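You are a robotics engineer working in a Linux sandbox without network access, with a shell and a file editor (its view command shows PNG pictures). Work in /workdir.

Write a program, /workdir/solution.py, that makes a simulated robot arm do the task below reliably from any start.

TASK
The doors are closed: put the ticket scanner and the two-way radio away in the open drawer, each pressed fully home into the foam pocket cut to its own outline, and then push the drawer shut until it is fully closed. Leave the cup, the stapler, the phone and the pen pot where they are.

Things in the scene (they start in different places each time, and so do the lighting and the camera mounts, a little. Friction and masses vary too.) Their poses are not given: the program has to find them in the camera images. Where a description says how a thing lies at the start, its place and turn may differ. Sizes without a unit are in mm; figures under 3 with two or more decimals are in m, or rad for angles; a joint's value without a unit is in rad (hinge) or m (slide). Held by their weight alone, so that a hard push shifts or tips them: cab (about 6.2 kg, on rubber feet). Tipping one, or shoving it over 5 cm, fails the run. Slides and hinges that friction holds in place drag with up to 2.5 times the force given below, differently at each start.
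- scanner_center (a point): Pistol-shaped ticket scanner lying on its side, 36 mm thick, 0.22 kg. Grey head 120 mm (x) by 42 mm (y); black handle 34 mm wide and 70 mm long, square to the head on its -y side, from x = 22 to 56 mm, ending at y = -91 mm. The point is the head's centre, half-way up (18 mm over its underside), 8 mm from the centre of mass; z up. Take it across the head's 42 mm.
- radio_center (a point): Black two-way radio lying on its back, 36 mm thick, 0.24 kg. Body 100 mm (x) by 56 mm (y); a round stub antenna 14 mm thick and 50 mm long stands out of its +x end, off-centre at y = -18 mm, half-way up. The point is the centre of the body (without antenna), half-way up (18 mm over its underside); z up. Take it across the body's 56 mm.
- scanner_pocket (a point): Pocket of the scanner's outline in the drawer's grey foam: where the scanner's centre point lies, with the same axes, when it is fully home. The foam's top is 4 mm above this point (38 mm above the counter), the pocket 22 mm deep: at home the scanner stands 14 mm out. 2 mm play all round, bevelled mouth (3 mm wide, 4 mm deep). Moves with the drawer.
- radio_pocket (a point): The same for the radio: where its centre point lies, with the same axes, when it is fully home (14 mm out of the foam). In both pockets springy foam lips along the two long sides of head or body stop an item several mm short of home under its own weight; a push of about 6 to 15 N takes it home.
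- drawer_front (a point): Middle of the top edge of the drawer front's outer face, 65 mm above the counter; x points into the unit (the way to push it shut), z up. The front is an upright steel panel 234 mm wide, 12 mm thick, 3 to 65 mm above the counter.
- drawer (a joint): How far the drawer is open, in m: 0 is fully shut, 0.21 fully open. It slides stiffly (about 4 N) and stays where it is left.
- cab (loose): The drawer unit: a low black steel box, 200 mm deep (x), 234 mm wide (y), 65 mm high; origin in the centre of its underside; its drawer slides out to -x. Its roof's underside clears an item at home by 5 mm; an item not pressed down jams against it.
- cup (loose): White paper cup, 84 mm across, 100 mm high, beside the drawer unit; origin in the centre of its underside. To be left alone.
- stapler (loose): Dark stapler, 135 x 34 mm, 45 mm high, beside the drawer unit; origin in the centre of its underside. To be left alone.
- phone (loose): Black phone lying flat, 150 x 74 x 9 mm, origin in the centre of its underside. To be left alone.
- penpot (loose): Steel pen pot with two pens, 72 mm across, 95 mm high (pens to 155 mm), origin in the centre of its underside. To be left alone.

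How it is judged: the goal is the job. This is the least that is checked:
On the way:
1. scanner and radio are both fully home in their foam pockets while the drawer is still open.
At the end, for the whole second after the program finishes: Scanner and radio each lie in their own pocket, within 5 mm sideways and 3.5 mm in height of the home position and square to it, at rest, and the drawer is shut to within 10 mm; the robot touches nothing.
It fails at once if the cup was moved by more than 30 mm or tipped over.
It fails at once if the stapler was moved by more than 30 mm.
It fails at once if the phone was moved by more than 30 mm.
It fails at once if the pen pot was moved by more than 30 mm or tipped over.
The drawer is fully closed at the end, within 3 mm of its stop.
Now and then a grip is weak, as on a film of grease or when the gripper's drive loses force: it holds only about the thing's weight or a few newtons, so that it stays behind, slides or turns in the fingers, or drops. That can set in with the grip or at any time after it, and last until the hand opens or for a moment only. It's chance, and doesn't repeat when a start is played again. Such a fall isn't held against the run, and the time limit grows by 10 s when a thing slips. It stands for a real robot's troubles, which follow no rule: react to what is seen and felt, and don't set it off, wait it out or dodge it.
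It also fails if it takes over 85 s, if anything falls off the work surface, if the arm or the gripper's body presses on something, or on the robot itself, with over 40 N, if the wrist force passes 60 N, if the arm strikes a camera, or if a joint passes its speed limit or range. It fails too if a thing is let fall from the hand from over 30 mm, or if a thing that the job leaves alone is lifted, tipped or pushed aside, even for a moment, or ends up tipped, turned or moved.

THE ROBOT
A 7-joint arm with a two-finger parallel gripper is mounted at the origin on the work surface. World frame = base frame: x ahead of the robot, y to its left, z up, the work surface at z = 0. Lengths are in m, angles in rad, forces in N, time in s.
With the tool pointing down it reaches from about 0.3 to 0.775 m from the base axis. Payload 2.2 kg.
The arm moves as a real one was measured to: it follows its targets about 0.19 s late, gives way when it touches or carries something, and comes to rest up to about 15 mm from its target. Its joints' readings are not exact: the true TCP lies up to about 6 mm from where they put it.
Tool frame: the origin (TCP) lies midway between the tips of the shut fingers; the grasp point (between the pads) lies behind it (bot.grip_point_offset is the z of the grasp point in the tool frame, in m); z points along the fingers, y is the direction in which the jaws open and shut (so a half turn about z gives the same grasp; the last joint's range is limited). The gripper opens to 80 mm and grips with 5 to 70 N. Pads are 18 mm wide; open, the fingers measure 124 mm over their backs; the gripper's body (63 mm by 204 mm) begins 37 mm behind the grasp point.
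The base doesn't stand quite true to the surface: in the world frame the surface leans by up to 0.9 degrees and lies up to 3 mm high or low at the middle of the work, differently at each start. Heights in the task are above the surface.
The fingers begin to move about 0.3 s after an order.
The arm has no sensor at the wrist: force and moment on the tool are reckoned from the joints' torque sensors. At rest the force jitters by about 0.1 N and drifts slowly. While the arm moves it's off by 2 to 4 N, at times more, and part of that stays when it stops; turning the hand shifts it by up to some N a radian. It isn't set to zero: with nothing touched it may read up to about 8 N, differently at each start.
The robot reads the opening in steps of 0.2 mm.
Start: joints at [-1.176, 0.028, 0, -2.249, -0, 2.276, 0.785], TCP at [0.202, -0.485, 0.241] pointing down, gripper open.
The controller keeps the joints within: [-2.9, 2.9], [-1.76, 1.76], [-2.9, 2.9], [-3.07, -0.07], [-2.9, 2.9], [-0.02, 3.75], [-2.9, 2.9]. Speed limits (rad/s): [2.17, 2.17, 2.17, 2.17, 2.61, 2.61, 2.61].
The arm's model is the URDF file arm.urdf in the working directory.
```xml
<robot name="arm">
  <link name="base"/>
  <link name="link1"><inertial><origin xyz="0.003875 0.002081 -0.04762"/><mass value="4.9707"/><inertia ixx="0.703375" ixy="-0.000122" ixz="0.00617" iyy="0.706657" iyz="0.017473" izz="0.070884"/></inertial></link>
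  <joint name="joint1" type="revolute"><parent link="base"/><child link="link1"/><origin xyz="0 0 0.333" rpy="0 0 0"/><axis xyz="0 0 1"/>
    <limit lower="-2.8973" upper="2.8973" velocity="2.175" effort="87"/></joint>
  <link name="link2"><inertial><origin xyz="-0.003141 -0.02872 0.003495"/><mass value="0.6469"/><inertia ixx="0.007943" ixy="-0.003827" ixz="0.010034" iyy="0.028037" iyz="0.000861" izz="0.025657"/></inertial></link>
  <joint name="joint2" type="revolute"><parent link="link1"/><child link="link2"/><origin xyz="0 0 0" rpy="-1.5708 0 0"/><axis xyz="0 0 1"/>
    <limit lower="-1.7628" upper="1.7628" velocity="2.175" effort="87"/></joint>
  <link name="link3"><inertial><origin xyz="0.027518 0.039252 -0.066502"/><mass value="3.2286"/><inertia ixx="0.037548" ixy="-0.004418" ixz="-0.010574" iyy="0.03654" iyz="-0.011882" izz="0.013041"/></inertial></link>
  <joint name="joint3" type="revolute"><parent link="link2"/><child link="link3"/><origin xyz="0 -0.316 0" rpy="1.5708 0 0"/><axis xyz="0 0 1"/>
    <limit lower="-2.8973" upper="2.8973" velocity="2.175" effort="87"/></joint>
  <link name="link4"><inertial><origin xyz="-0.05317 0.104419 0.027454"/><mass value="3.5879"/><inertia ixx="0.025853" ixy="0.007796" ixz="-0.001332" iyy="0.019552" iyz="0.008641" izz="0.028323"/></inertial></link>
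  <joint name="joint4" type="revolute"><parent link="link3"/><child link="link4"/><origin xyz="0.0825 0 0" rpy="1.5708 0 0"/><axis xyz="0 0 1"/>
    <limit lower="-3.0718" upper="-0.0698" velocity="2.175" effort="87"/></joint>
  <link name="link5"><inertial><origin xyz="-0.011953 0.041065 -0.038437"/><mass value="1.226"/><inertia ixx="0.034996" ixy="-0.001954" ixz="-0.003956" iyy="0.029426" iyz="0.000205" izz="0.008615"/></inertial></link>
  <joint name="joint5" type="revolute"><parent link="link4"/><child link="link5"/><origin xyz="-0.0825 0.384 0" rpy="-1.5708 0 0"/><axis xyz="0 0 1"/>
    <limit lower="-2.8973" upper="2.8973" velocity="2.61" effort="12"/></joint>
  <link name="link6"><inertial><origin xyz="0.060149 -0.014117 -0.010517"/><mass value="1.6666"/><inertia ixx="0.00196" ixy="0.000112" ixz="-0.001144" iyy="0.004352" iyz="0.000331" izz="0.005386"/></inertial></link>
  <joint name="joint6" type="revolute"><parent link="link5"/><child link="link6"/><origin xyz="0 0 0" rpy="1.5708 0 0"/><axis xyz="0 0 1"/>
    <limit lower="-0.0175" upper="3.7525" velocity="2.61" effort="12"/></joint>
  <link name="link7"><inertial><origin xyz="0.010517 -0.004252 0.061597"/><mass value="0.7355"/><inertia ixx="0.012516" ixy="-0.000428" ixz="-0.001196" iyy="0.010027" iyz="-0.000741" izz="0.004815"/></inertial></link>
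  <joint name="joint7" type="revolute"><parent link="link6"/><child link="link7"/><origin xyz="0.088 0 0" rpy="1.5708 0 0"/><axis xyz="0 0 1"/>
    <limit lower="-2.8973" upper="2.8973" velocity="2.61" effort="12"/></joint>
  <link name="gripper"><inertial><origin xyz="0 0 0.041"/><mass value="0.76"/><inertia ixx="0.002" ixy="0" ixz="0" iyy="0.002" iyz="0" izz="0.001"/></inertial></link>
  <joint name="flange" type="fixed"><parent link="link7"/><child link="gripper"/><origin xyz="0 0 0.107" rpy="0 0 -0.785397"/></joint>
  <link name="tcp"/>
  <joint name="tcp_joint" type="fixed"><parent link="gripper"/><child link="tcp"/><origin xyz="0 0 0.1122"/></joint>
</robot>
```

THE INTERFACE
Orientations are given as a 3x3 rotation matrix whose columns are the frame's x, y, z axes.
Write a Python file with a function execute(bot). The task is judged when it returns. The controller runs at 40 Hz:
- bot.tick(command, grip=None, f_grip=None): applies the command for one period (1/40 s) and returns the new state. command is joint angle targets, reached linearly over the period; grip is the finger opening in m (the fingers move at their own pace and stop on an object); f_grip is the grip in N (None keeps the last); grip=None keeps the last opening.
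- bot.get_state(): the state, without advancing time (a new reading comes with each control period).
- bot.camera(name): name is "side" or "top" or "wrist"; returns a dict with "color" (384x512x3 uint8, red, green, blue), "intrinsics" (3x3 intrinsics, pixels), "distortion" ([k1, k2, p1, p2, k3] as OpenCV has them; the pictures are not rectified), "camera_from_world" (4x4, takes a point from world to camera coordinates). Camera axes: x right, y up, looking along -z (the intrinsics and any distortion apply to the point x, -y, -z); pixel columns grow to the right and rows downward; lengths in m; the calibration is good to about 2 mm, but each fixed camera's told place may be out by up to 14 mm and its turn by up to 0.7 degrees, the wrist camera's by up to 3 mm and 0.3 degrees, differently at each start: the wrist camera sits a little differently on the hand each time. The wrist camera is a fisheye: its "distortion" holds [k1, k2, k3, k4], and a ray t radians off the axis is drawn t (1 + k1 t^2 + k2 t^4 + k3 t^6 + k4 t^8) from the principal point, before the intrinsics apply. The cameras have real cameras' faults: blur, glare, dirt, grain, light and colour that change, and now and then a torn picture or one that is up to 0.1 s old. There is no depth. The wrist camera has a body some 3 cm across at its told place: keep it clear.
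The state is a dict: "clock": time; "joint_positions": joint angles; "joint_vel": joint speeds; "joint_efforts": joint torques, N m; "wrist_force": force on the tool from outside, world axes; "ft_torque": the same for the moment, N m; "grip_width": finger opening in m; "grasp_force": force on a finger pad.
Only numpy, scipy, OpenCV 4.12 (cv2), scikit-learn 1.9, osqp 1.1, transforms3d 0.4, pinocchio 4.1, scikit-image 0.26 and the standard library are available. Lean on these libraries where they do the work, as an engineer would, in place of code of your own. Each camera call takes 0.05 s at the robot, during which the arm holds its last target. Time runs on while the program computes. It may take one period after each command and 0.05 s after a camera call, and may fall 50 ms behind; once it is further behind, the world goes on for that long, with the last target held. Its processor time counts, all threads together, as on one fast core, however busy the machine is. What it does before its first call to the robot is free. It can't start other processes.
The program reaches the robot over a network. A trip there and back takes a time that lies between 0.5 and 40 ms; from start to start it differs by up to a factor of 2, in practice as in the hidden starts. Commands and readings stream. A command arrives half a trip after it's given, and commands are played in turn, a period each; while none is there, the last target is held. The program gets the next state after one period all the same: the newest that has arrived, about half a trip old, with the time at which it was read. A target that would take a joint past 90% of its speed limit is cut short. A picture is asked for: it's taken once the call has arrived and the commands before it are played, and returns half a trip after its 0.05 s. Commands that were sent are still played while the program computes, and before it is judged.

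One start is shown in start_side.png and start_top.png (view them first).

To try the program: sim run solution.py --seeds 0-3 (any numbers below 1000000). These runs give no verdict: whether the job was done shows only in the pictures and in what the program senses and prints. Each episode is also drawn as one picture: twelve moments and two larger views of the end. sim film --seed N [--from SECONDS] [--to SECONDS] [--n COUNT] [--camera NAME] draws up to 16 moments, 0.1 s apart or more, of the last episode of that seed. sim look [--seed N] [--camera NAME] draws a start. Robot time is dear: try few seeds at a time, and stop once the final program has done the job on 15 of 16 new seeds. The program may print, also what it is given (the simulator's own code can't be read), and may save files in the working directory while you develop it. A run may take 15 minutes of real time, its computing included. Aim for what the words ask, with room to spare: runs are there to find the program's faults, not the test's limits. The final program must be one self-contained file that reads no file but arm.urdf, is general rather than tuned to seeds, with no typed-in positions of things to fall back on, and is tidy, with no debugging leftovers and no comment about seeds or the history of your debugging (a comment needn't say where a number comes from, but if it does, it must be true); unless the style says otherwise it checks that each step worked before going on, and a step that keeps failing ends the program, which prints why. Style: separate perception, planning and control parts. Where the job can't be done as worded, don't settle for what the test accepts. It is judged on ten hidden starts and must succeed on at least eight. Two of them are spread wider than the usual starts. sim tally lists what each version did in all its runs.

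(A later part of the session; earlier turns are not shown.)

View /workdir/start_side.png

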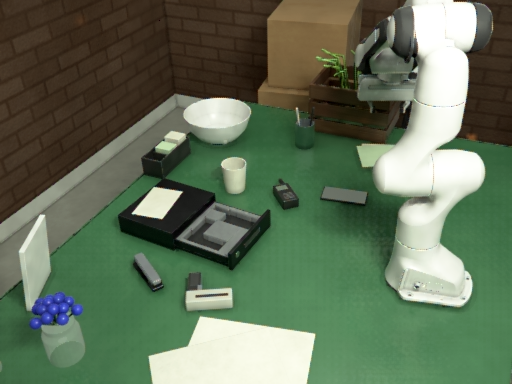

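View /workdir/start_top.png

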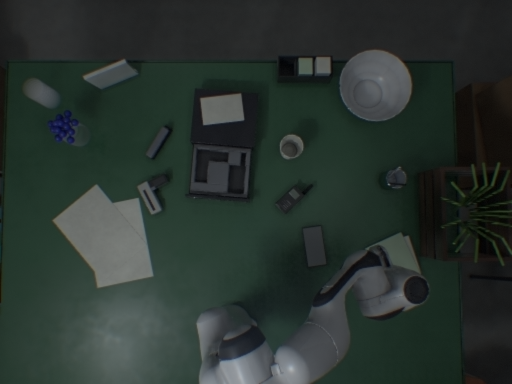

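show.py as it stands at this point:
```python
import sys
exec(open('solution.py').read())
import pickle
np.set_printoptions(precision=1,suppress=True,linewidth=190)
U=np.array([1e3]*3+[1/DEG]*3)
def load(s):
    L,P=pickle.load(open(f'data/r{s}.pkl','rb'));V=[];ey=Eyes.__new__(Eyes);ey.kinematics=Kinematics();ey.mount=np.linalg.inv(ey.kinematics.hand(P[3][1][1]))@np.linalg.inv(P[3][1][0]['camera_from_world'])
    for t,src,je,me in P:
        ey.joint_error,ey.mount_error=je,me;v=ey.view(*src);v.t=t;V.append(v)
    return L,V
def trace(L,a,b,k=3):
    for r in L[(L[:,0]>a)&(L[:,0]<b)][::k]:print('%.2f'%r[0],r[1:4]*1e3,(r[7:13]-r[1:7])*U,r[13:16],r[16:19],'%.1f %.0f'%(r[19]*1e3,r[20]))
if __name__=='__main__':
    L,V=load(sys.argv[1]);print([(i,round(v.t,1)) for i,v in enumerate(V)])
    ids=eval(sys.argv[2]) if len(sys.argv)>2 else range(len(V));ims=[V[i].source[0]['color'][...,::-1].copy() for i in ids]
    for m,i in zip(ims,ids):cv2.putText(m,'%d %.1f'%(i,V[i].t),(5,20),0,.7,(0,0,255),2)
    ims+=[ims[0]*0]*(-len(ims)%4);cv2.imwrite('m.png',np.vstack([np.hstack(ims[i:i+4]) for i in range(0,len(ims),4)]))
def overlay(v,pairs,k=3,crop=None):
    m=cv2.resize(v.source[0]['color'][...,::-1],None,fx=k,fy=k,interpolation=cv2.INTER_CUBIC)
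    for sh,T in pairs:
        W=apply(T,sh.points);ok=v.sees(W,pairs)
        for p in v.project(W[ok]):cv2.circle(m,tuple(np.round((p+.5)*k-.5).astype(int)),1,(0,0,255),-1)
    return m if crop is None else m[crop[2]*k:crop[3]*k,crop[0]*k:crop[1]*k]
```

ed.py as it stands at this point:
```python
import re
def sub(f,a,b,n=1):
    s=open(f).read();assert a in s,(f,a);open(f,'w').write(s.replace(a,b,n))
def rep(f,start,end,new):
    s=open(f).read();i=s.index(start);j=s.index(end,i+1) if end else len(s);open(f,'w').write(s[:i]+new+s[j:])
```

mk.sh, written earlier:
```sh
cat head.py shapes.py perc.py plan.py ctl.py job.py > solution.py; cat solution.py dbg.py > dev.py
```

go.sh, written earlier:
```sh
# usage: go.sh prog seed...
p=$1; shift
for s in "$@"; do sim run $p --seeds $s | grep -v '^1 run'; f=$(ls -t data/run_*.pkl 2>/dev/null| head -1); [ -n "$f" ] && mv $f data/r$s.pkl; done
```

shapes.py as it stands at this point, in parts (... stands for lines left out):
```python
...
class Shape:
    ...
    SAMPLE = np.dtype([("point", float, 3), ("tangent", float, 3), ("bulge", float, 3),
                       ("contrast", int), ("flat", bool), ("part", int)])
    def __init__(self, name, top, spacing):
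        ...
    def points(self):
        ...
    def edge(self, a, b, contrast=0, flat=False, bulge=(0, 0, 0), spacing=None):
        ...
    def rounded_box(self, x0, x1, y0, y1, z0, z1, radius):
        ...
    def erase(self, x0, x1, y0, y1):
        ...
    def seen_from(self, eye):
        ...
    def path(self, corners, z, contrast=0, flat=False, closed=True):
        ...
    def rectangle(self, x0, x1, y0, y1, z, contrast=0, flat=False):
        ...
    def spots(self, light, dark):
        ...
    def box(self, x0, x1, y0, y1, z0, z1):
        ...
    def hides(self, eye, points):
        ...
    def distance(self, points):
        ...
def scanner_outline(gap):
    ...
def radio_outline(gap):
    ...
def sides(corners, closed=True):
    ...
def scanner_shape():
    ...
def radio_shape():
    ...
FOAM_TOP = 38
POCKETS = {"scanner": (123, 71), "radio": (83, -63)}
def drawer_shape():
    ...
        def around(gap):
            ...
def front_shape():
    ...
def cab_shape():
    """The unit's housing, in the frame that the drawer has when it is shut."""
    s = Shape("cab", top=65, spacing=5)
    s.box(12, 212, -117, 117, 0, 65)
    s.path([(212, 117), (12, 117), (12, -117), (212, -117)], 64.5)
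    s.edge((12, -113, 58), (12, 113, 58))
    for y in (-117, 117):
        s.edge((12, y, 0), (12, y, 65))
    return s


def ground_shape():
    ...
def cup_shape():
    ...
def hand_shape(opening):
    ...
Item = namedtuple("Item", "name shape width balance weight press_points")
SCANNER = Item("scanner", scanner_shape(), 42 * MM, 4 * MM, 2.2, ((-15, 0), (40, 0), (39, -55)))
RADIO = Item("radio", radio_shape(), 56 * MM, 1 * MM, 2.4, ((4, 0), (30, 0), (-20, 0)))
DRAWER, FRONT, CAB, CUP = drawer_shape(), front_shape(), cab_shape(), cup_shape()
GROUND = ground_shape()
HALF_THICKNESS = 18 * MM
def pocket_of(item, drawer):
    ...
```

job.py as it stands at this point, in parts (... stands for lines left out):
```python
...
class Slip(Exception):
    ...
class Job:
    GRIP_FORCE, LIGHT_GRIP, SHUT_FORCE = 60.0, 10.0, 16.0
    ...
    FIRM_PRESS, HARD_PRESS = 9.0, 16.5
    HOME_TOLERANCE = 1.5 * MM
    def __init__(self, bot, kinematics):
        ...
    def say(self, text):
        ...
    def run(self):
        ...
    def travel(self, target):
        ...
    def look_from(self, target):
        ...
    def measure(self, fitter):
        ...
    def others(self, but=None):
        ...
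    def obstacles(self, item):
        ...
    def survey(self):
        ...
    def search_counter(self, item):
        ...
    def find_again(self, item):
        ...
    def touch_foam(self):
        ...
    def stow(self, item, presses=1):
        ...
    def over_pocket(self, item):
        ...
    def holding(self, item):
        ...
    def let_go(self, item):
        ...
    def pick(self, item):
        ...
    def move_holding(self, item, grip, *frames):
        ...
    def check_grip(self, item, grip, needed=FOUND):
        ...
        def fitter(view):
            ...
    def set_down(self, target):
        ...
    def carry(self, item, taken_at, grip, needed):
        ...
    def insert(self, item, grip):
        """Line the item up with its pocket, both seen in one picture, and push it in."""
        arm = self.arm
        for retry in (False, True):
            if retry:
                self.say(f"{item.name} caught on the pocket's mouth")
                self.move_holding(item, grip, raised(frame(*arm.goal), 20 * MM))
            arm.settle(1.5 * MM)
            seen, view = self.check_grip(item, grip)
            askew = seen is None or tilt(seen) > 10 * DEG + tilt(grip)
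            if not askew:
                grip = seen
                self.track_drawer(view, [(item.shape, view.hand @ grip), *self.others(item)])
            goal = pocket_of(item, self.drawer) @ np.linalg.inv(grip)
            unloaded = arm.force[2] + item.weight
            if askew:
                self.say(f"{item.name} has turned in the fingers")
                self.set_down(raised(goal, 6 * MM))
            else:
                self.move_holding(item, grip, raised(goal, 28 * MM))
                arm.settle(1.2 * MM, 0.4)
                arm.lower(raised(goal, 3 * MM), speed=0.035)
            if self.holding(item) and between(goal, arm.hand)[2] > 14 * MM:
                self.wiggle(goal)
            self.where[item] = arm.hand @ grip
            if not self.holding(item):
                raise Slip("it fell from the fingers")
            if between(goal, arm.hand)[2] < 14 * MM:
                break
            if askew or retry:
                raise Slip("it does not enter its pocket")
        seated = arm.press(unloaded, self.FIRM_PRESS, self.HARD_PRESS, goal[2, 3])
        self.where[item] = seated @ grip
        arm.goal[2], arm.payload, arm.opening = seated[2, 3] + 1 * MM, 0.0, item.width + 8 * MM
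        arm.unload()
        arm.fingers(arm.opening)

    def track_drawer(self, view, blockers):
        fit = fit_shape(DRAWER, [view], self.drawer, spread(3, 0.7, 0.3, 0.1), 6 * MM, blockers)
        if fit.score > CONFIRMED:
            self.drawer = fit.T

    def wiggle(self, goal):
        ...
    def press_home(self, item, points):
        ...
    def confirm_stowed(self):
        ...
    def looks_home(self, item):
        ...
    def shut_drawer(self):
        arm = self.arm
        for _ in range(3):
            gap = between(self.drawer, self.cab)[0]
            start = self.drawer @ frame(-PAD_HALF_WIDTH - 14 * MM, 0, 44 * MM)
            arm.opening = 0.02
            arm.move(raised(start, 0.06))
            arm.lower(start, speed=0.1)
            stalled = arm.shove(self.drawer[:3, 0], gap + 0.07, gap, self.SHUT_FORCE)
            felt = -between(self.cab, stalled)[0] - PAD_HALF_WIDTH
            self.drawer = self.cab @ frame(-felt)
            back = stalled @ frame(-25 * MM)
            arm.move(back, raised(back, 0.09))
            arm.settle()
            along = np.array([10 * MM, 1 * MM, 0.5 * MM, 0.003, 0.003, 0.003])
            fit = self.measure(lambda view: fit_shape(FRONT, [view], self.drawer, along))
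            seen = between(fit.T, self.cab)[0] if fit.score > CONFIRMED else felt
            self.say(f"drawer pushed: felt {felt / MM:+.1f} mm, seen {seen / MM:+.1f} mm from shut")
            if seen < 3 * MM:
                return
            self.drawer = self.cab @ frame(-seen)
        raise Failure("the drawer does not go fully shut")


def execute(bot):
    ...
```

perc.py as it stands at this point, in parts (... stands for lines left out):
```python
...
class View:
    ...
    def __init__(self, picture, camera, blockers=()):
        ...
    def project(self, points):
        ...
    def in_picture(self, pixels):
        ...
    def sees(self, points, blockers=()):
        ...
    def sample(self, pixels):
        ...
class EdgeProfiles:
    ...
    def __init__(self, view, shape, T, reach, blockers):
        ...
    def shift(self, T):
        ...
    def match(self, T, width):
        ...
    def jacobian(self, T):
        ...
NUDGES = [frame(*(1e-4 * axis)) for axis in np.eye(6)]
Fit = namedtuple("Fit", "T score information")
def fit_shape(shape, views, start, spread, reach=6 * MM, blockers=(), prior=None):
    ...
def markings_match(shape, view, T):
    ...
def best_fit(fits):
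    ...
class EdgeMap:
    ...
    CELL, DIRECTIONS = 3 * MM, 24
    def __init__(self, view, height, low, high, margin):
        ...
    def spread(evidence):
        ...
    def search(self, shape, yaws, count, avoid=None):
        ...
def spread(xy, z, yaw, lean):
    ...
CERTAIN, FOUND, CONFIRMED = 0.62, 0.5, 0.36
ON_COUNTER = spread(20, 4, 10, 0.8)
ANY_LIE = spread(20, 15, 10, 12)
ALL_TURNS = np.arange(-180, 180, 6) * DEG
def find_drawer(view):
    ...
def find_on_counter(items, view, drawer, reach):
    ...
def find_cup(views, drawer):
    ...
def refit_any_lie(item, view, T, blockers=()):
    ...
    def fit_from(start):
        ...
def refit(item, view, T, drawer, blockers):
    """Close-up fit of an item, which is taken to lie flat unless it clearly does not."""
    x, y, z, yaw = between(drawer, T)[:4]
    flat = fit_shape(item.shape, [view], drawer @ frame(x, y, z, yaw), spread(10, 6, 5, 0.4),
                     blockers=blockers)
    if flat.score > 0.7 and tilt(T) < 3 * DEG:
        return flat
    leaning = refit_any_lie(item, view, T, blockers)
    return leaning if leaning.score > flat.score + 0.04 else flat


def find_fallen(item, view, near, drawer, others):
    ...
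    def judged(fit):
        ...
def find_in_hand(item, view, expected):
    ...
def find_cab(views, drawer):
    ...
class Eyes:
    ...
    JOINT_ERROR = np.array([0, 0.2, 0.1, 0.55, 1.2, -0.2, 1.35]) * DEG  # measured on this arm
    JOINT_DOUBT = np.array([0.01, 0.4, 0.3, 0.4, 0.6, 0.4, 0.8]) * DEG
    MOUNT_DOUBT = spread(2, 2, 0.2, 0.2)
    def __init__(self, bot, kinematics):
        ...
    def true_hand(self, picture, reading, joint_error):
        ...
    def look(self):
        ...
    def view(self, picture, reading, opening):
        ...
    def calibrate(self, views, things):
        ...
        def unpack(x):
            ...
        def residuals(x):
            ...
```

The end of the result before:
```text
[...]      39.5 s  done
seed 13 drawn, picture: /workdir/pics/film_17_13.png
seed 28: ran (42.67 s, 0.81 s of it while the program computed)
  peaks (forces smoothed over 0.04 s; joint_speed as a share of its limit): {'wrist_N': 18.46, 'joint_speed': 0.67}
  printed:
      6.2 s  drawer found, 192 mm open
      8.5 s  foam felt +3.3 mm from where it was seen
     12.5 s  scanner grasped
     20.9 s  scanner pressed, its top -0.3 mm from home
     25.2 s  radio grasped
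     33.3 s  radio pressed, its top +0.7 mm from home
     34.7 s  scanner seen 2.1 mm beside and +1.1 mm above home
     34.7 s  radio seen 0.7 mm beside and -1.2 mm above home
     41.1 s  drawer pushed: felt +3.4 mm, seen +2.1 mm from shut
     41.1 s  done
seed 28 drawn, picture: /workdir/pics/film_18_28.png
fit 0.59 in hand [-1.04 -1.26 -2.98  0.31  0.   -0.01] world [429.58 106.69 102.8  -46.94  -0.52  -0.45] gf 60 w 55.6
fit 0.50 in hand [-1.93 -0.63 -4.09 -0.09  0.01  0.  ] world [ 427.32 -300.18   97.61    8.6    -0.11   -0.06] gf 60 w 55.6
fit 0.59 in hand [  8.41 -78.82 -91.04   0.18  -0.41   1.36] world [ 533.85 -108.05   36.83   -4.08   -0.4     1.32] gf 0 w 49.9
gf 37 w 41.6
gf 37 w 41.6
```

```bash
cd /workdir; awk '/^seed 9: /,/^seed 11 drawn/' log1.txt | cut -c1-170; python3 -c "
from show import *
def at(s,t):
    L,V=load(s);return min(V,key=lambda v:abs(v.t-t))
L,V=load(9);trace(L,30.5,34,4)
ims=[]
for s,t in ((11,25.2),(9,27),(8,15.5),(11,34)):
    v=at(s,t);f=find_in_hand(RADIO,v,frame(-.001,0,-.005));ims.append(overlay(v,[(RADIO.shape,f.T)] if s!=8 and t<30 else [],2))
cv2.imwrite('m.png',np.vstack([np.hstack(ims[:2]),np.hstack(ims[2:])]))"
```

View /workdir/m.png

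```text
seed 9: ran (44.82 s, 0.53 s of it while the program computed)
  peaks (forces smoothed over 0.04 s; joint_speed as a share of its limit): {'wrist_N': 19.36, 'joint_speed': 0.66}
  printed:
             6.3 fit 0.73 in hand [  12.94   -2.57 -161.73  -46.32    0.1    -0.32] world [432.67 105.91  18.43 -46.48   0.04  -0.23] gf 0 w 80.0
      7.8 s  drawer found, 205 mm open
              [ 0.    0.22  0.11  0.52  1.22 -0.19  1.39] [-0.22 -0.24  0.   -0.   -0.02  0.01] [ 412.83 -160.89    1.      4.62    0.14   -0.49] cup [0.62 0.1 ]
             press dz -4.8 dF 11.0 over home 0.0 [-2.09  0.97 -5.15  0.07  0.45  0.15]
      9.9 s  foam felt +0.9 mm from where it was seen
             11.9 fit 0.74 in hand [ 24.2    0.29 -89.41  -0.28  -0.45  -0.41] world [ 445.27 -412.42   23.32  -44.13   -0.29   -0.43] gf 0 w 61.9
     13.9 s  scanner grasped
             14.7 fit 0.64 in hand [-4.55 -2.   -5.79  0.01  0.01 -0.  ] world [ 444.04 -413.98  100.41  -44.12   -0.39   -0.47] gf 60 w 41.6
             16.6 fit 0.79 in hand [-4.42 -2.01 -5.58 -0.02 -0.    0.  ] world [529.19 -79.74  77.78   4.62   0.14  -0.4 ] gf 60 w 41.6
             track [-0.7   0.23 -0.32 -0.04  0.02  0.  ] 
             press dz -5.8 dF 17.0 over home 0.9 [-0.92 -0.45 -2.11  0.02  0.16  0.04]
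             press dz -7.5 dF 19.5 over home 0.5 [-3.38  0.9  -5.49 -0.05  0.47  0.11]
     21.7 s  scanner pressed, its top +0.5 mm from home
             24.1 fit 0.62 in hand [ 22.63   2.49 -92.72  -0.85  -0.23  -0.3 ] world [431.01 109.15  14.83 -47.39  -0.23  -0.37] gf 0 w 76.1
     26.1 s  radio grasped
             26.9 fit 0.59 in hand [-1.04 -1.26 -2.98  0.31  0.   -0.01] world [429.58 106.69 102.8  -46.94  -0.52  -0.45] gf 60 w 55.6
             29.2 fit 0.71 in hand [-0.84 -1.33 -2.64  0.45 -0.    0.  ] world [ 499.64 -215.8    77.7     4.86    0.27   -0.37] gf 60 w 55.6
             track [ 0.2   0.75 -0.43  0.06  0.02 -0.01] 
             press dz -4.5 dF 17.1 over home 1.6 [-0.23  0.83 -1.41 -0.05  0.03  0.12]
             press dz -5.4 dF 11.2 over home 0.7 [-1.92  1.21 -5.31 -0.02  0.35  0.22]
     35.5 s  radio pressed, its top +0.7 mm from home
             track [ 0.47 -0.82  0.3   0.05  0.01 -0.01] 
             36.8 fit 0.61 in hand [ 47.57  52.82 -91.86   1.27   1.37   0.09] world [528.94 -80.6   34.64   5.91   1.39   0.03] gf 0 w 49.9
     36.8 s  scanner seen 1.2 mm beside and +0.3 mm above home
             36.8 fit 0.60 in hand [  9.06 -80.04 -91.21   0.4    1.26   0.63] world [ 501.31 -216.14   35.42    5.05    1.28    0.58] gf 0 w 49.9
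     36.8 s  radio seen 0.6 mm beside and -0.3 mm above home
             43.2 fit 0.85 in hand [  37.65    1.41 -133.64   -0.06   -1.09   -0.15] world [ 615.44 -144.01    1.84    4.59    0.16   -0.51] gf 0 w 20.1
     43.2 s  drawer pushed: felt +1.8 mm, seen +2.0 mm from shut
     43.2 s  done
seed 9 drawn, picture: /workdir/pics/film_14_9.png
seed 8: ran (48.35 s, 0.77 s of it while the program computed)
  peaks (forces smoothed over 0.04 s; joint_speed as a share of its limit): {'wrist_N': 20.89, 'joint_speed': 0.67}
  printed:
      6.2 s  drawer found, 208 mm open
              [-0.    0.31  0.13  0.53  1.39 -0.19  1.17] [ 0.08  0.07  0.    0.01 -0.06  0.06] [453.12 -56.76  -0.44   4.71  -0.02   0.05] cup [0.66 0.21]
             press dz -4.2 dF 11.8 over home 0.0 [-1.81  0.46 -4.68 -0.05  0.38  0.04]
      8.6 s  foam felt +1.3 mm from where it was seen
             10.9 fit 0.79 in hand [ 26.35   1.31 -86.94   0.02  -0.04   0.03] world [446.32 197.8   20.71 -35.38  -0.02  -0.03] gf 0 w 61.9
     12.9 s  scanner grasped
     13.4 s  scanner: it fell from the fingers
             track [ 1.14 -0.56  0.12  0.03 -0.02  0.02] 
             15.8 fit 0.77 in hand [ 25.42   1.23 -87.96   0.05  -0.09   0.2 ] world [448.83 200.71  20.95 -33.37  -0.05  -0.  ] gf 0 w 61.9
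     17.8 s  scanner grasped
             18.6 fit 0.76 in hand [-4.21  0.46 -7.33 -0.22  0.01 -0.  ] world [448.91 200.76  97.43 -33.71  -0.07   0.06] gf 37 w 41.6
             20.2 fit 0.70 in hand [-4.27  0.71 -6.94 -0.15 -0.    0.01] world [569.91  23.92  77.53   5.03   0.09  -0.01] gf 37 w 41.6
             track [-1.79  0.43 -0.04  0.04 -0.    0.  ] 
             press dz -9.4 dF 13.5 over home -3.5 [-3.13 -0.28 -6.54  0.04  0.56 -0.  ]
             press dz -8.5 dF 14.3 over home -0.2 [-3.71 -0.04 -6.22 -0.08  0.57  0.01]
     25.3 s  scanner pressed, its top -0.2 mm from home
             27.4 fit 0.71 in hand [ 25.89   1.36 -91.87   0.36  -0.02   0.  ] world [ 495.   -314.12   18.02  -27.85    0.12    0.08] gf 0 w 76.1
     29.4 s  radio grasped
             30.1 fit 0.83 in hand [-1.71  0.83 -4.1  -0.02  0.01 -0.  ] world [ 495.43 -313.26  101.1   -27.87    0.02    0.07] gf 60 w 55.6
             32.2 fit 0.76 in hand [-1.32  0.76 -3.55 -0.09 -0.   -0.  ] world [ 539.37 -112.8    78.15    4.74    0.02    0.1 ] gf 60 w 55.6
             track [ 0.51  1.01 -0.93  0.08  0.04 -0.03] 
             press dz -5.8 dF 15.8 over home 0.6 [-1.07  0.44 -2.37  0.03  0.16  0.1 ]
             press dz -4.6 dF 16.2 over home 0.7 [-3.17  0.85 -5.31 -0.04  0.52  0.2 ]
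     38.8 s  radio pressed, its top +0.7 mm from home
             track [ 0.06 -0.47  0.55 -0.1  -0.01 -0.01] 
             40.1 fit 0.66 in hand [ 47.03  52.27 -89.74  -0.38   0.3    0.11] world [568.9   22.95  35.34   4.25   0.34   0.15] gf 0 w 49.9
     40.1 s  scanner seen 1.8 mm beside and +0.7 mm above home
             40.1 fit 0.70 in hand [  8.2  -79.99 -89.98   0.16   1.1    1.71] world [ 540.87 -112.01   35.04    4.79    1.14    1.75] gf 0 w 49.9
     40.1 s  radio seen 0.3 mm beside and +0.5 mm above home
             46.8 fit 0.84 in hand [  36.7    -0.73 -132.9     0.04   -1.26   -0.18] world [658.62 -39.11   1.29   4.79  -0.03   0.01] gf 0 w 20.1
     46.8 s  drawer pushed: felt +1.1 mm, seen +1.8 mm from shut
     46.8 s  done
seed 8 drawn, picture: /workdir/pics/film_15_8.png
seed 11: ran (42.04 s, 0.44 s of it while the program computed)
  peaks (forces smoothed over 0.04 s; joint_speed as a share of its limit): {'wrist_N': 18.39, 'joint_speed': 0.59}
  printed:
      6.4 s  drawer found, 193 mm open
              [-0.    0.37  0.1   0.52  1.51 -0.3   0.94] [ 0.36  0.15  0.01  0.02 -0.04  0.07] [452.52 -43.2   -5.34  -8.13  -0.32  -0.1 ] cup [0.68 0.18]
             press dz -2.2 dF 8.2 over home 0.0 [-1.93 -0.47 -3.08 -0.02  0.26 -0.03]
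      8.8 s  foam felt +2.9 mm from where it was seen
             10.8 fit 0.78 in hand [ 26.48  -4.71 -88.76  -0.72  -0.26  -0.18] world [517.66 191.94  15.64  38.39  -0.13  -0.27] gf 0 w 61.9
     12.8 s  scanner grasped
             13.6 fit 0.71 in hand [-3.92 -1.15 -4.32 -0.19  0.02  0.  ] world [518.51 190.96  98.25  38.18  -0.13  -0.32] gf 60 w 41.6
             15.1 fit 0.76 in hand [-3.6  -1.14 -4.89 -0.2  -0.   -0.  ] world [583.27   9.3   73.07  -8.25  -0.2   -0.29] gf 60 w 41.6
             track [-0.46 -0.89  0.2   0.05 -0.01  0.  ] 
             press dz -5.7 dF 14.9 over home 0.7 [-0.79 -0.48 -2.32 -0.06  0.17 -0.07]
             press dz -8.9 dF 12.8 over home -0.4 [-3.54 -0.74 -6.33  0.09  0.45 -0.06]
     20.0 s  scanner pressed, its top -0.3 mm from home
             22.4 fit 0.78 in hand [ 25.05  -0.44 -91.6   -0.01  -0.16  -0.18] world [ 429.16 -300.79   15.56    8.73   -0.21   -0.2 ] gf 0 w 76.1
     24.4 s  radio grasped
             25.4 fit 0.50 in hand [-1.93 -0.63 -4.09 -0.09  0.01  0.  ] world [ 427.32 -300.18   97.61    8.6    -0.11   -0.06] gf 60 w 55.6
             27.0 fit 0.72 in hand [-1.83 -0.89 -3.82  0.21 -0.   -0.  ] world [ 524.2  -117.96   73.57   -8.05   -0.18    0.03] gf 60 w 55.6
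             track [ 0.55  1.34 -0.93  0.06  0.04 -0.02] 
             press dz -5.2 dF 21.2 over home 0.7 [-0.87  0.37 -2.28  0.11  0.15  0.01]
             press dz -5.1 dF 15.2 over home 0.7 [-3.3   0.21 -5.28 -0.06  0.59  0.01]
     32.6 s  radio pressed, its top +0.7 mm from home
             track [-0.11 -0.1   0.5  -0.11 -0.01 -0.01] 
             34.0 fit 0.64 in hand [ 47.52  53.56 -89.24   0.21  -0.16  -0.68] world [582.93   8.51  33.22  -7.9   -0.11  -0.82] gf 0 w 49.9
     34.0 s  scanner seen 2.1 mm beside and +1.4 mm above home
             34.0 fit 0.72 in hand [  8.22 -78.38 -90.69   0.08   0.45   1.76] world [ 525.4  -116.56   32.13   -8.03    0.5     1.61] gf 0 w 49.9
     34.0 s  radio seen 0.4 mm beside and +0.2 mm above home
             40.5 fit 0.78 in hand [  35.28    1.26 -133.14    0.09   -1.39    0.23] world [642.45 -70.05  -1.04  -7.96  -0.36  -0.1 ] gf 0 w 20.1
     40.5 s  drawer pushed: felt -1.3 mm, seen +1.1 mm from shut
     40.5 s  done
seed 11 drawn, picture: /workdir/pics/film_16_11.png
30.52 [ 500.9 -214.3   41. ] [ 0.8  0.3  3.1 -0.2 -0.1  0.1] [-5.2  1.   0.1] [0. 0. 0.] 55.6 60
30.62 [ 500.9 -214.3   41. ] [ 0.8  0.4  3.1 -0.2 -0.1  0.1] [-5.   1.2 -0.2] [0. 0. 0.] 55.6 60
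30.73 [ 500.9 -214.3   41. ] [ 0.8  0.4  3.1 -0.2 -0.1  0.1] [-5.1  1.3  0.4] [ 0.   0.  -1.1] 55.6 60
30.82 [ 500.9 -214.3   41. ] [ 0.8  0.3  3.1 -0.2 -0.1  0.1] [-4.8  1.4  0.5] [ 0.   0.  -3.3] 55.6 60
30.93 [ 500.9 -214.3   41. ] [ 0.8  0.4  3.  -0.2 -0.1  0.1] [-4.8  1.2  1.6] [ 0.   0.  -5.5] 55.6 60
31.02 [ 500.9 -214.3   41. ] [ 0.7  0.4  2.7 -0.2 -0.1  0.1] [-3.5  1.6  2. ] [ 0.   0.  -7.7] 55.6 60
31.12 [ 500.9 -214.3   41. ] [ 0.7  0.4  1.6 -0.2 -0.1  0.1] [-2.8  1.2  2.4] [ 0.   0.  -9.9] 55.6 60
31.23 [ 500.9 -214.3   41. ] [ 0.1  0.7 -0.4 -0.1 -0.1  0.1] [-1.5  0.8  2.5] [  0.    0.  -12.1] 55.6 60
31.32 [ 500.9 -214.3   41. ] [-0.1  0.8 -1.1 -0.1 -0.   0.1] [-4.1  1.5  7.8] [  0.    0.  -13.7] 55.6 64
31.43 [ 500.9 -214.3   41. ] [-0.1  0.8 -1.1 -0.1 -0.   0.1] [-4.2  1.6  7.8] [  0.    0.  -14.6] 55.6 64
31.52 [ 500.9 -214.3   41. ] [-0.1  0.8 -1.1 -0.1 -0.   0.1] [-4.3  1.7  8.6] [  0.    0.  -15.5] 55.6 64
31.62 [ 500.9 -214.3   41. ] [-0.2  0.8 -1.2 -0.1 -0.   0.1] [-4.4  1.6  9.4] [  0.    0.  -16.4] 55.6 64
31.73 [ 500.9 -214.3   41. ] [-0.2  0.8 -1.2 -0.1  0.   0.1] [-4.2  1.6 10.2] [  0.    0.  -17.3] 55.6 64
31.82 [ 500.9 -214.3   41. ] [-0.2  0.8 -1.2 -0.1  0.   0.1] [-4.1  1.4 10.8] [  0.    0.  -18.2] 55.6 65
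31.93 [ 500.9 -214.3   41. ] [-0.2  0.8 -1.3 -0.1  0.   0.1] [-4.   1.5 11.6] [  0.    0.  -19.1] 55.6 65
32.02 [ 500.9 -214.3   41. ] [-0.2  0.8 -1.3 -0.1  0.   0.1] [-4.   1.7 12.3] [  0.   0. -20.] 55.6 65
32.12 [ 500.9 -214.3   41. ] [-0.3  0.8 -1.4 -0.1  0.   0.1] [-3.9  1.5 13.1] [  0.    0.  -20.9] 55.6 65
32.23 [ 500.9 -214.3   41. ] [-0.3  0.8 -1.4 -0.1  0.   0.1] [-3.8  1.7 13.7] [  0.    0.  -21.1] 55.6 66
32.33 [ 500.9 -214.3   41. ] [-0.3  0.8 -1.4 -0.1  0.   0.1] [-3.6  1.8 13.7] [  0.    0.  -21.1] 55.6 66
32.42 [ 500.9 -214.3   40.6] [-0.3  0.8 -1.  -0.1  0.   0.1] [-3.5  1.8 13.7] [  0.    0.  -21.1] 55.6 66
32.52 [ 500.9 -214.3   40.6] [-0.4  0.8 -1.4 -0.   0.1  0.1] [-2.8  1.4 13. ] [  0.    0.  -11.7] 55.6 66
32.62 [ 500.9 -214.3   40.6] [-0.2  0.7 -1.4 -0.   0.   0.1] [-7.3  3.5 13.4] [ 0.   0.  -2.3] 55.6 67
32.73 [ 500.9 -214.3   40.6] [ 0.1  0.5 -0.5 -0.  -0.   0.1] [-5.9  3.6  3.1] [0. 0. 0.] 56.0 8
32.83 [ 500.9 -214.3   40.6] [ 0.3  0.6 -0.3 -0.  -0.1  0.1] [-3.8  2.1 -0.3] [0. 0. 0.] 62.1 1
32.92 [ 500.9 -214.3   42.2] [ 0.3  0.6 -1.9 -0.  -0.1  0.1] [-3.7  2.2 -0.4] [0. 0. 0.] 63.7 1
33.02 [ 500.9 -214.3   53.3] [  0.9   0.3 -11.5  -0.   -0.2   0. ] [-3.9  1.1 -3.9] [0. 0. 0.] 63.9 0
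33.12 [ 500.9 -214.3   67.6] [  2.4  -0.5 -16.4  -0.   -0.3  -0.1] [-3.4 -0.3 -3.5] [0. 0. 0.] 64.1 0
33.23 [ 500.9 -214.3   73.3] [ 3.2 -1.  -8.9 -0.1 -0.2 -0.1] [-1.6 -1.3 -3.4] [0. 0. 0.] 64.1 0
33.33 [ 501.2 -214.4   73. ] [ 2.5 -0.8 -2.2 -0.1 -0.1 -0.1] [-2.2 -0.9 -4.3] [0. 0. 0.] 64.1 0
33.42 [ 503.  -214.9   70.8] [ 0.2 -0.1  0.6 -0.3 -0.1 -0. ] [-2.1 -0.9 -5.8] [0. 0. 0.] 64.1 0
33.52 [ 504.2 -215.3   69.4] [-1.   0.2  1.3 -0.2 -0.  -0. ] [-2.3 -0.5 -4.9] [0. 0. 0.] 64.1 0
33.62 [ 504.2 -215.3   69.4] [-1.1  0.3  1.1 -0.  -0.  -0. ] [-2.  -0.6 -4.2] [0. 0. 0.] 60.6 0
33.73 [ 504.2 -215.3   69.4] [-1.1  0.3  1.  -0.  -0.  -0. ] [-2.2 -0.5 -4.3] [0. 0. 0.] 51.4 0
33.83 [ 504.2 -215.3   69.4] [-1.2  0.3  0.8 -0.   0.   0. ] [-2.2 -0.7 -4.3] [0. 0. 0.] 41.6 0
33.92 [ 504.2 -215.3   69.4] [-1.2  0.3  0.6 -0.   0.   0. ] [-2.3 -0.5 -4.2] [0. 0. 0.] 31.6 0
```

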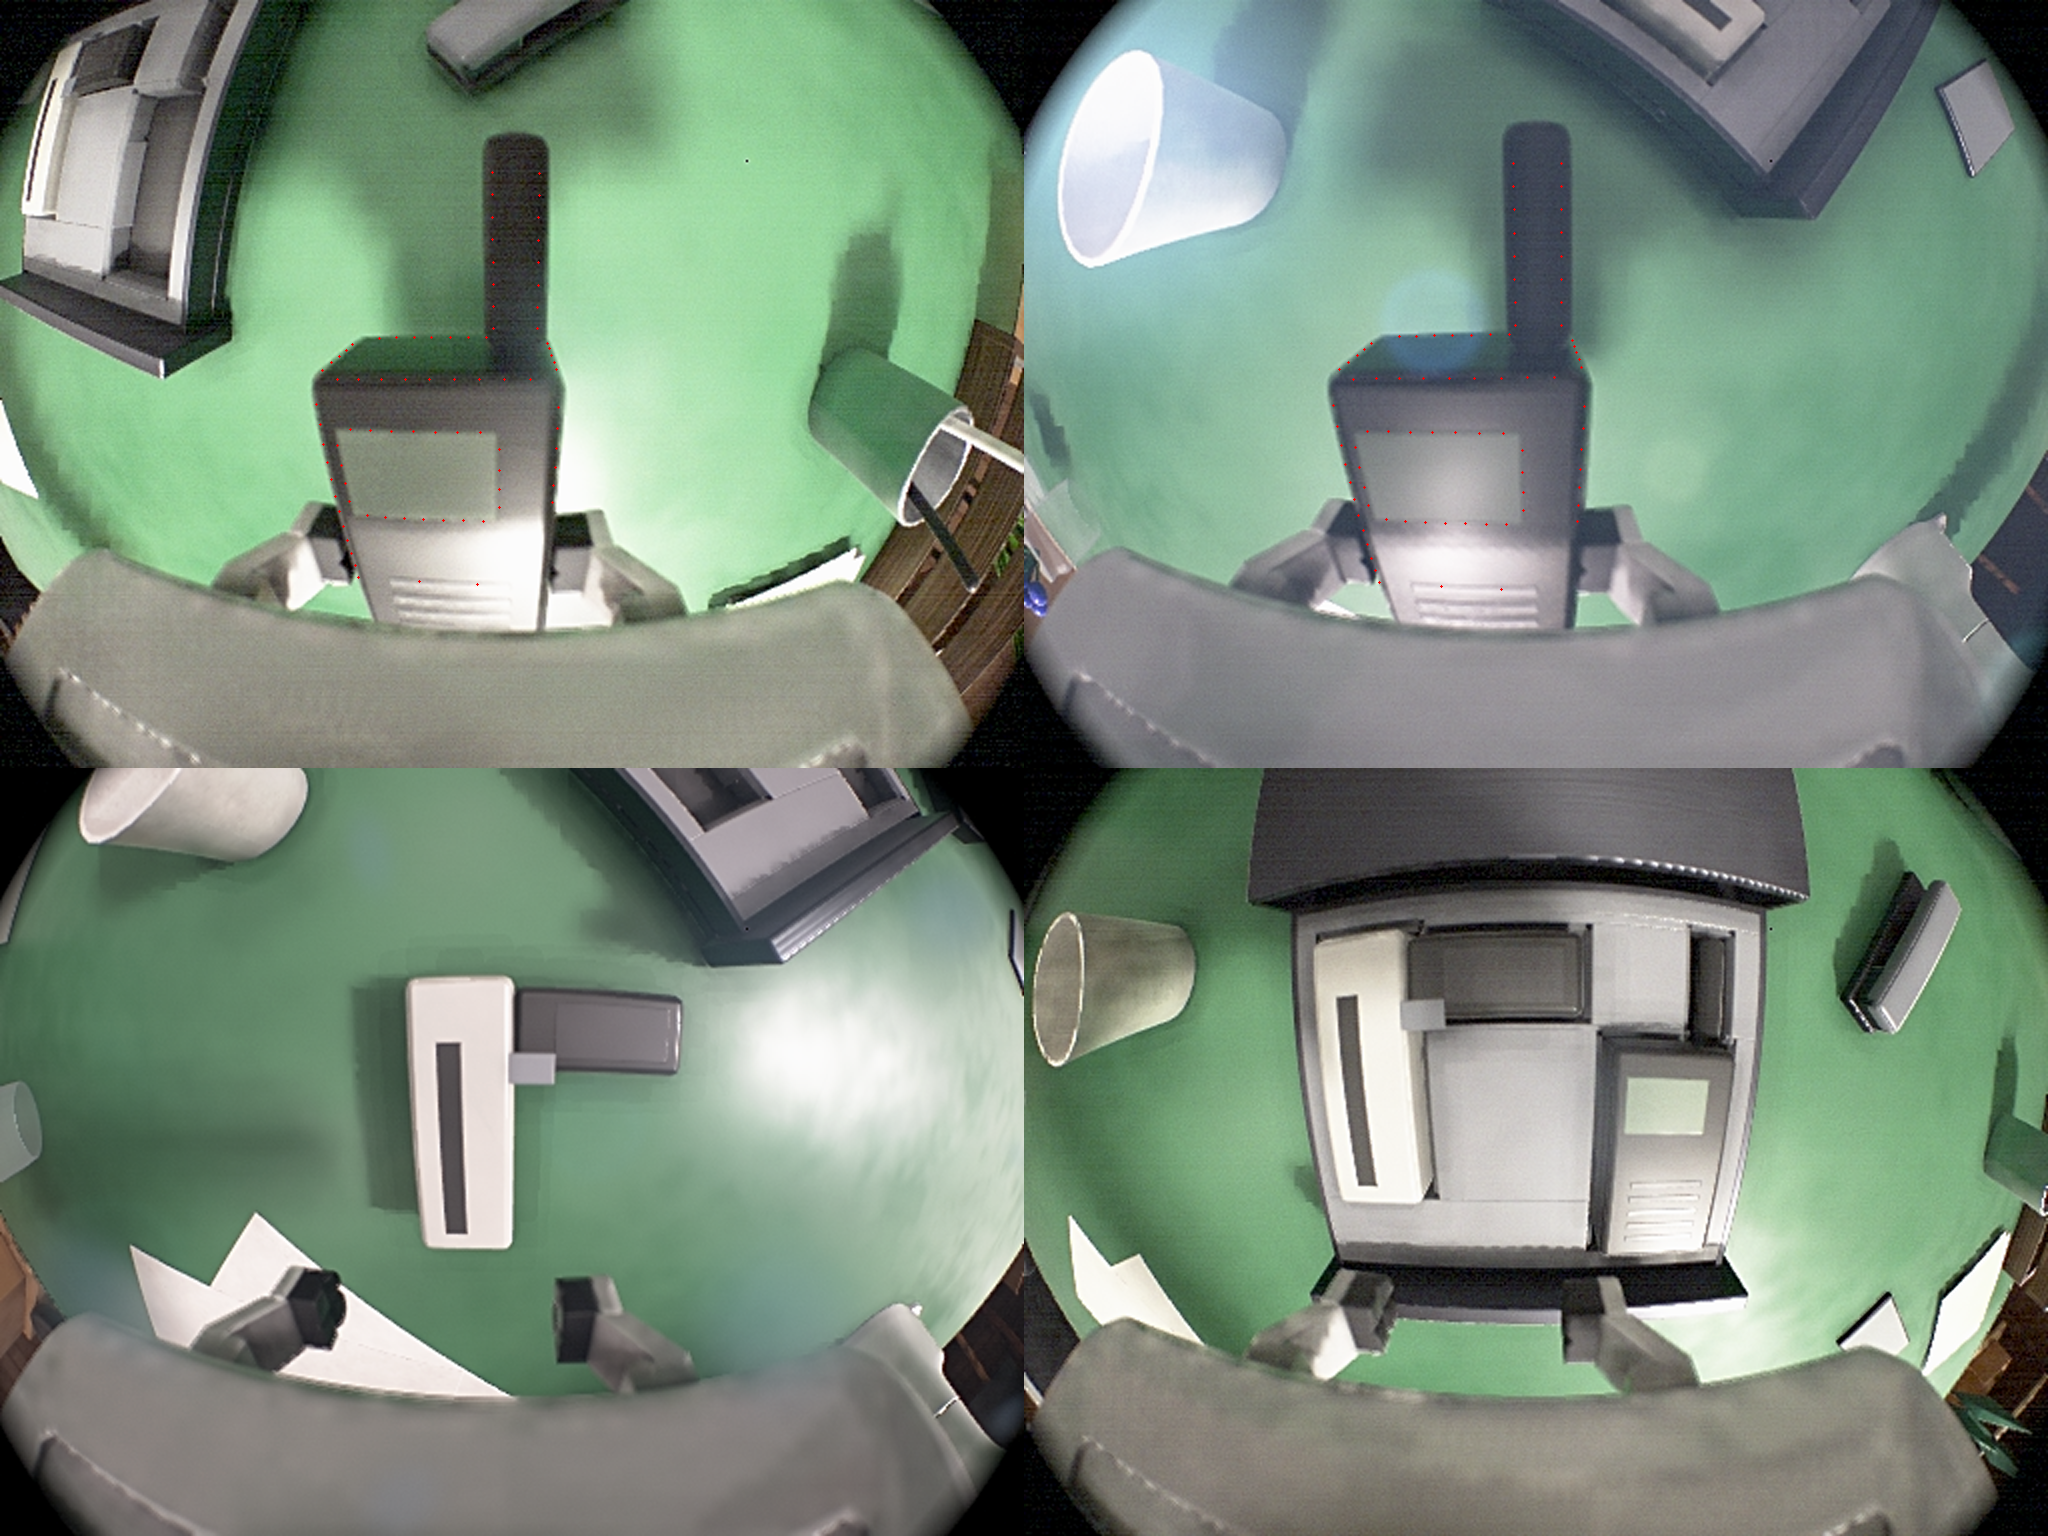

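```bash
cd /workdir; python3 - <<'E'
from ed import *
rep('shapes.py','    s.box(12, 212','    return s','''    s.box(13.5, 212, -117, 117, 0, 65)
    s.rectangle(13.5, 212, -117, 117, 64.5)
    s.edge((13.5, -113, 58), (13.5, 113, 58))
    for y in (-117, 117):
        s.edge((13.5, y, 0), (13.5, y, 65))
''')
sub('job.py','spread(3, 0.7, 0.3, 0.1)','spread(3, 0.15, 0.3, 0.05)')
sub('job.py','self.HARD_PRESS, goal[2, 3])','self.HARD_PRESS, goal[2, 3] + 1 * MM)')
sub('job.py','PAD_HALF_WIDTH\n            self.drawer','PAD_HALF_WIDTH\n            self.drawer')
sub('perc.py','''    flat = fit_shape(item.shape, [view], drawer @ frame(x, y, z, yaw), spread(10, 6, 5, 0.4),
                     blockers=blockers)''','''    z, doubt = (HALF_THICKNESS, 1.5) if z < HALF_THICKNESS + 9 * MM else (z, 6)
    flat = fit_shape(item.shape, [view], drawer @ frame(x, y, z, yaw), spread(10, doubt, 5, 0.4),
                     blockers=blockers)''')
E
sh mk.sh
cat > inj.py <<'E'

# fault injection (development only)
DONE=set();_mh=Job.move_holding
def mh(s,item,grip,*fr):
    if len(fr)==2 and item.name in FAULT and item.name not in DONE:
        kind,u=FAULT[item.name];DONE.add(item.name);a=s.arm.hand[:2,3].copy();b=fr[-1][:2,3];st=Arm.step;left=[None]
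        def step(arm):
            if left[0] is None and np.linalg.norm(arm.goal[:2]-a)>u*np.linalg.norm(b-a):left[0]=6;print('INJECT',kind,arm.state['clock'])
            o,f=arm.opening,arm.grip_force
            if left[0]:
                left[0]-=1
                if kind=='drop':arm.opening=item.width+.003
            if left[0] is not None and kind=='turn' and o==0:arm.grip_force=5
            st(arm);arm.opening,arm.grip_force=o,f
            if left[0] is not None and o>0:Arm.step=st
        Arm.step=step
    return _mh(s,item,grip,*fr)
Job.move_holding=mh
_pg=plan_grasp
def plan_grasp(item,T,ob):
    h,o=_pg(item,T,ob)
    return (h@frame(-.03) if FAULT.get(item.name,[0])[0]=='turn' and item.name not in DONE else h),o
E
inj(){ (cat dev.py; echo "FAULT=$2"; cat inj.py) > devi.py; sh go.sh devi.py $1 | cut -c1-165; }
inj 2 "{'scanner':('drop',.8),'radio':('drop',.3)}"; inj 3 "{'scanner':('turn',.3),'radio':('turn',.3)}"
```

```text
seed 2: ran (47.29 s, 0.87 s of it while the program computed)
  peaks (forces smoothed over 0.04 s; joint_speed as a share of its limit): {'wrist_N': 21.69, 'joint_speed': 0.59}
  printed:
      6.3 s  drawer found, 201 mm open
              [-0.    0.3   0.05  0.51  1.35 -0.21  0.91] [ 0.22  0.18  0.    0.03 -0.04  0.04] [465.01  59.18  -0.52  -6.95  -0.34   0.48] cup [ 0.65 -0.22]
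             press dz -2.7 dF 9.1 over home 0.0 [-1.96 -1.41 -3.59 -0.04  0.29 -0.15]
      8.5 s  foam felt +2.4 mm from where it was seen
             10.6 fit 0.69 in hand [ 25.75   1.74 -89.33   0.11  -0.17   0.49] world [ 457.84 -193.82   18.89  -29.82   -0.14    0.54] gf 0 w 61.9
     12.6 s  scanner grasped
             13.4 fit 0.72 in hand [-4.26 -0.68 -6.03 -0.05  0.02 -0.  ] world [ 456.83 -193.36  101.4   -29.86   -0.11    0.74] gf 60 w 41.4
    INJECT drop 14.275
     15.0 s  scanner: it fell from the fingers
             track [ 0.   -0.59 -0.01 -0.03  0.    0.  ] 
             press dz -7.6 dF 14.9 over home -0.1 [-1.88 -1.11 -6.05 -0.07  0.38 -0.2 ]
     19.5 s  scanner pressed, its top -0.1 mm from home
             21.5 fit 0.71 in hand [ 25.45   0.45 -89.38  -0.21  -0.26   0.5 ] world [522.45 300.96  22.14 -13.99  -0.2    0.5 ] gf 0 w 76.1
     23.5 s  radio grasped
             24.2 fit 0.80 in hand [-2.46 -0.56 -4.41 -0.14  0.01 -0.02] world [521.42 300.57 102.53 -14.08  -0.24   0.45] gf 60 w 55.6
    INJECT drop 24.7667
     25.5 s  radio: it fell from the fingers
             track [ 0.63  0.51 -0.01  0.08  0.   -0.  ] 
             28.3 fit 0.72 in hand [ 25.7   -1.85 -88.84  -1.22  -0.5    0.43] world [525.42  23.84  55.53  -4.58  -0.31   0.45] gf 0 w 75.4
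     30.3 s  radio grasped
             30.9 fit 0.77 in hand [-2.15  0.17 -3.23  0.09 -0.   -0.  ] world [526.04  24.4  102.16  -4.51  -0.34   0.48] gf 60 w 55.6
             32.3 fit 0.79 in hand [-0.86 -0.59 -6.73 -0.11  0.   -0.  ] world [540.63 -14.53  73.14  -7.1   -0.17   0.44] gf 60 w 55.6
             track [-0.87  0.52 -0.04  0.07  0.01 -0.  ] 
             press dz -6.2 dF 11.3 over home -1.8 [-1.43 -0.01 -3.78  0.    0.27 -0.03]
             press dz -6.1 dF 15.8 over home -0.3 [-3.49  0.03 -6.32  0.02  0.67 -0.04]
     37.5 s  radio pressed, its top -0.3 mm from home
             track [ 0.33 -0.33 -0.01 -0.02  0.01 -0.  ] 
             38.9 fit 0.63 in hand [ 48.99  52.65 -89.76   0.2   -0.06  -0.76] world [595.88 113.05  37.81  -6.92  -0.02  -0.68] gf 0 w 49.9
     38.9 s  scanner seen 1.8 mm beside and +0.7 mm above home
             38.9 fit 0.61 in hand [  9.21 -79.64 -90.88  -0.12  -0.84   0.26] world [540.02 -13.3   36.51  -7.23  -0.8    0.35] gf 0 w 49.9
     38.9 s  radio seen 0.3 mm beside and +0.7 mm above home
             45.7 fit 0.84 in hand [  35.45   -0.71 -131.77   -0.06   -1.43    0.19] world [664.22  34.74   3.77  -6.88  -0.34   0.51] gf 0 w 20.1
     45.7 s  drawer pushed: felt -1.8 mm, seen +0.4 mm from shut
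     45.7 s  done
seed 2 drawn, picture: /workdir/pics/film_19_2.png
seed 3: ran (41.93 s, 0.57 s of it while the program computed)
  peaks (forces smoothed over 0.04 s; joint_speed as a share of its limit): {'wrist_N': 24.04, 'joint_speed': 0.59}
  printed:
      6.5 s  drawer found, 191 mm open
              [ 0.    0.27  0.16  0.59  1.2  -0.24  1.4 ] [-0.03 -0.11  0.01 -0.   -0.03  0.01] [444.7  -44.55  -1.85   1.22  -0.77   0.23] cup [0.65 0.22]
             press dz -4.5 dF 16.6 over home 0.0 [-2.17 -0.38 -4.89  0.06  0.44 -0.07]
      8.8 s  foam felt +1.1 mm from where it was seen
             10.9 fit 0.74 in hand [ 26.55  -1.48 -89.08  -0.34  -0.87  -0.27] world [440.03 209.63  19.13  25.56  -0.84  -0.2 ] gf 0 w 61.9
     12.9 s  scanner grasped
             13.6 fit 0.71 in hand [26.48 -0.7  -5.51  0.2   0.01  0.  ] world [440.6  208.26  98.95  25.79  -0.93  -0.42] gf 60 w 41.4
    INJECT turn 14.0583
             15.2 fit 0.72 in hand [ 22.46   0.08 -17.14   1.42  16.41   0.29] world [561.52  29.1   65.84   2.54  15.69   0.44] gf 5 w 42.5
     15.2 s  scanner has turned in the fingers
             press dz -7.5 dF 9.4 over home -0.2 [-1.85 -0.8  -5.18 -0.03  0.28 -0.05]
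             press dz -6.0 dF 10.8 over home 0.1 [-2.89  0.15 -5.88 -0.06  0.57 -0.05]
     19.6 s  scanner pressed, its top +0.1 mm from home
             21.8 fit 0.73 in hand [ 26.32  -0.27 -88.17   0.84  -0.61   0.03] world [ 434.16 -303.31   15.11   -5.91   -0.6     0.3 ] gf 0 w 76.1
     23.8 s  radio grasped
             24.6 fit 0.80 in hand [29.85 -0.45 -4.48  0.06  0.01  0.  ] world [ 435.07 -303.14   99.8    -5.81   -0.78    0.42] gf 60 w 55.6
    INJECT turn 25.025
             26.2 fit 0.76 in hand [ 21.96  -0.8  -18.25   0.04  24.01  -0.01] world [ 520.57 -106.52   62.96    1.2    23.24    0.28] gf 5 w 56.0
     26.2 s  radio has turned in the fingers
             press dz -12.0 dF 9.2 over home -0.3 [ -4.95   0.2  -12.1   -0.1    0.97   0.18]
             press dz -9.7 dF 16.8 over home -0.2 [-2.21 -0.23 -6.2   0.04  0.28  0.04]
     32.5 s  radio pressed, its top -0.2 mm from home
             track [ 0.53  0.02  0.    0.13  0.   -0.  ] 
             33.8 fit 0.63 in hand [ 46.89  53.33 -89.35   0.6   -0.7    0.26] world [565.7   28.28  35.07   1.64  -0.68   0.29] gf 0 w 49.9
     33.8 s  scanner seen 1.0 mm beside and -0.1 mm above home
             33.8 fit 0.62 in hand [  6.64 -80.83 -91.34  -0.16  -0.09   0.05] world [ 527.9  -106.59   33.04    0.89   -0.07    0.08] gf 0 w 49.9
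     33.8 s  radio seen 1.6 mm beside and -1.1 mm above home
             40.4 fit 0.68 in hand [  36.34   -1.48 -133.99    0.02   -1.03   -0.12] world [635.73 -40.29   2.83   1.32  -0.8    0.24] gf 0 w 20.1
     40.4 s  drawer pushed: felt +0.1 mm, seen -0.4 mm from shut
     40.4 s  done
seed 3 drawn, picture: /workdir/pics/film_20_3.png
```

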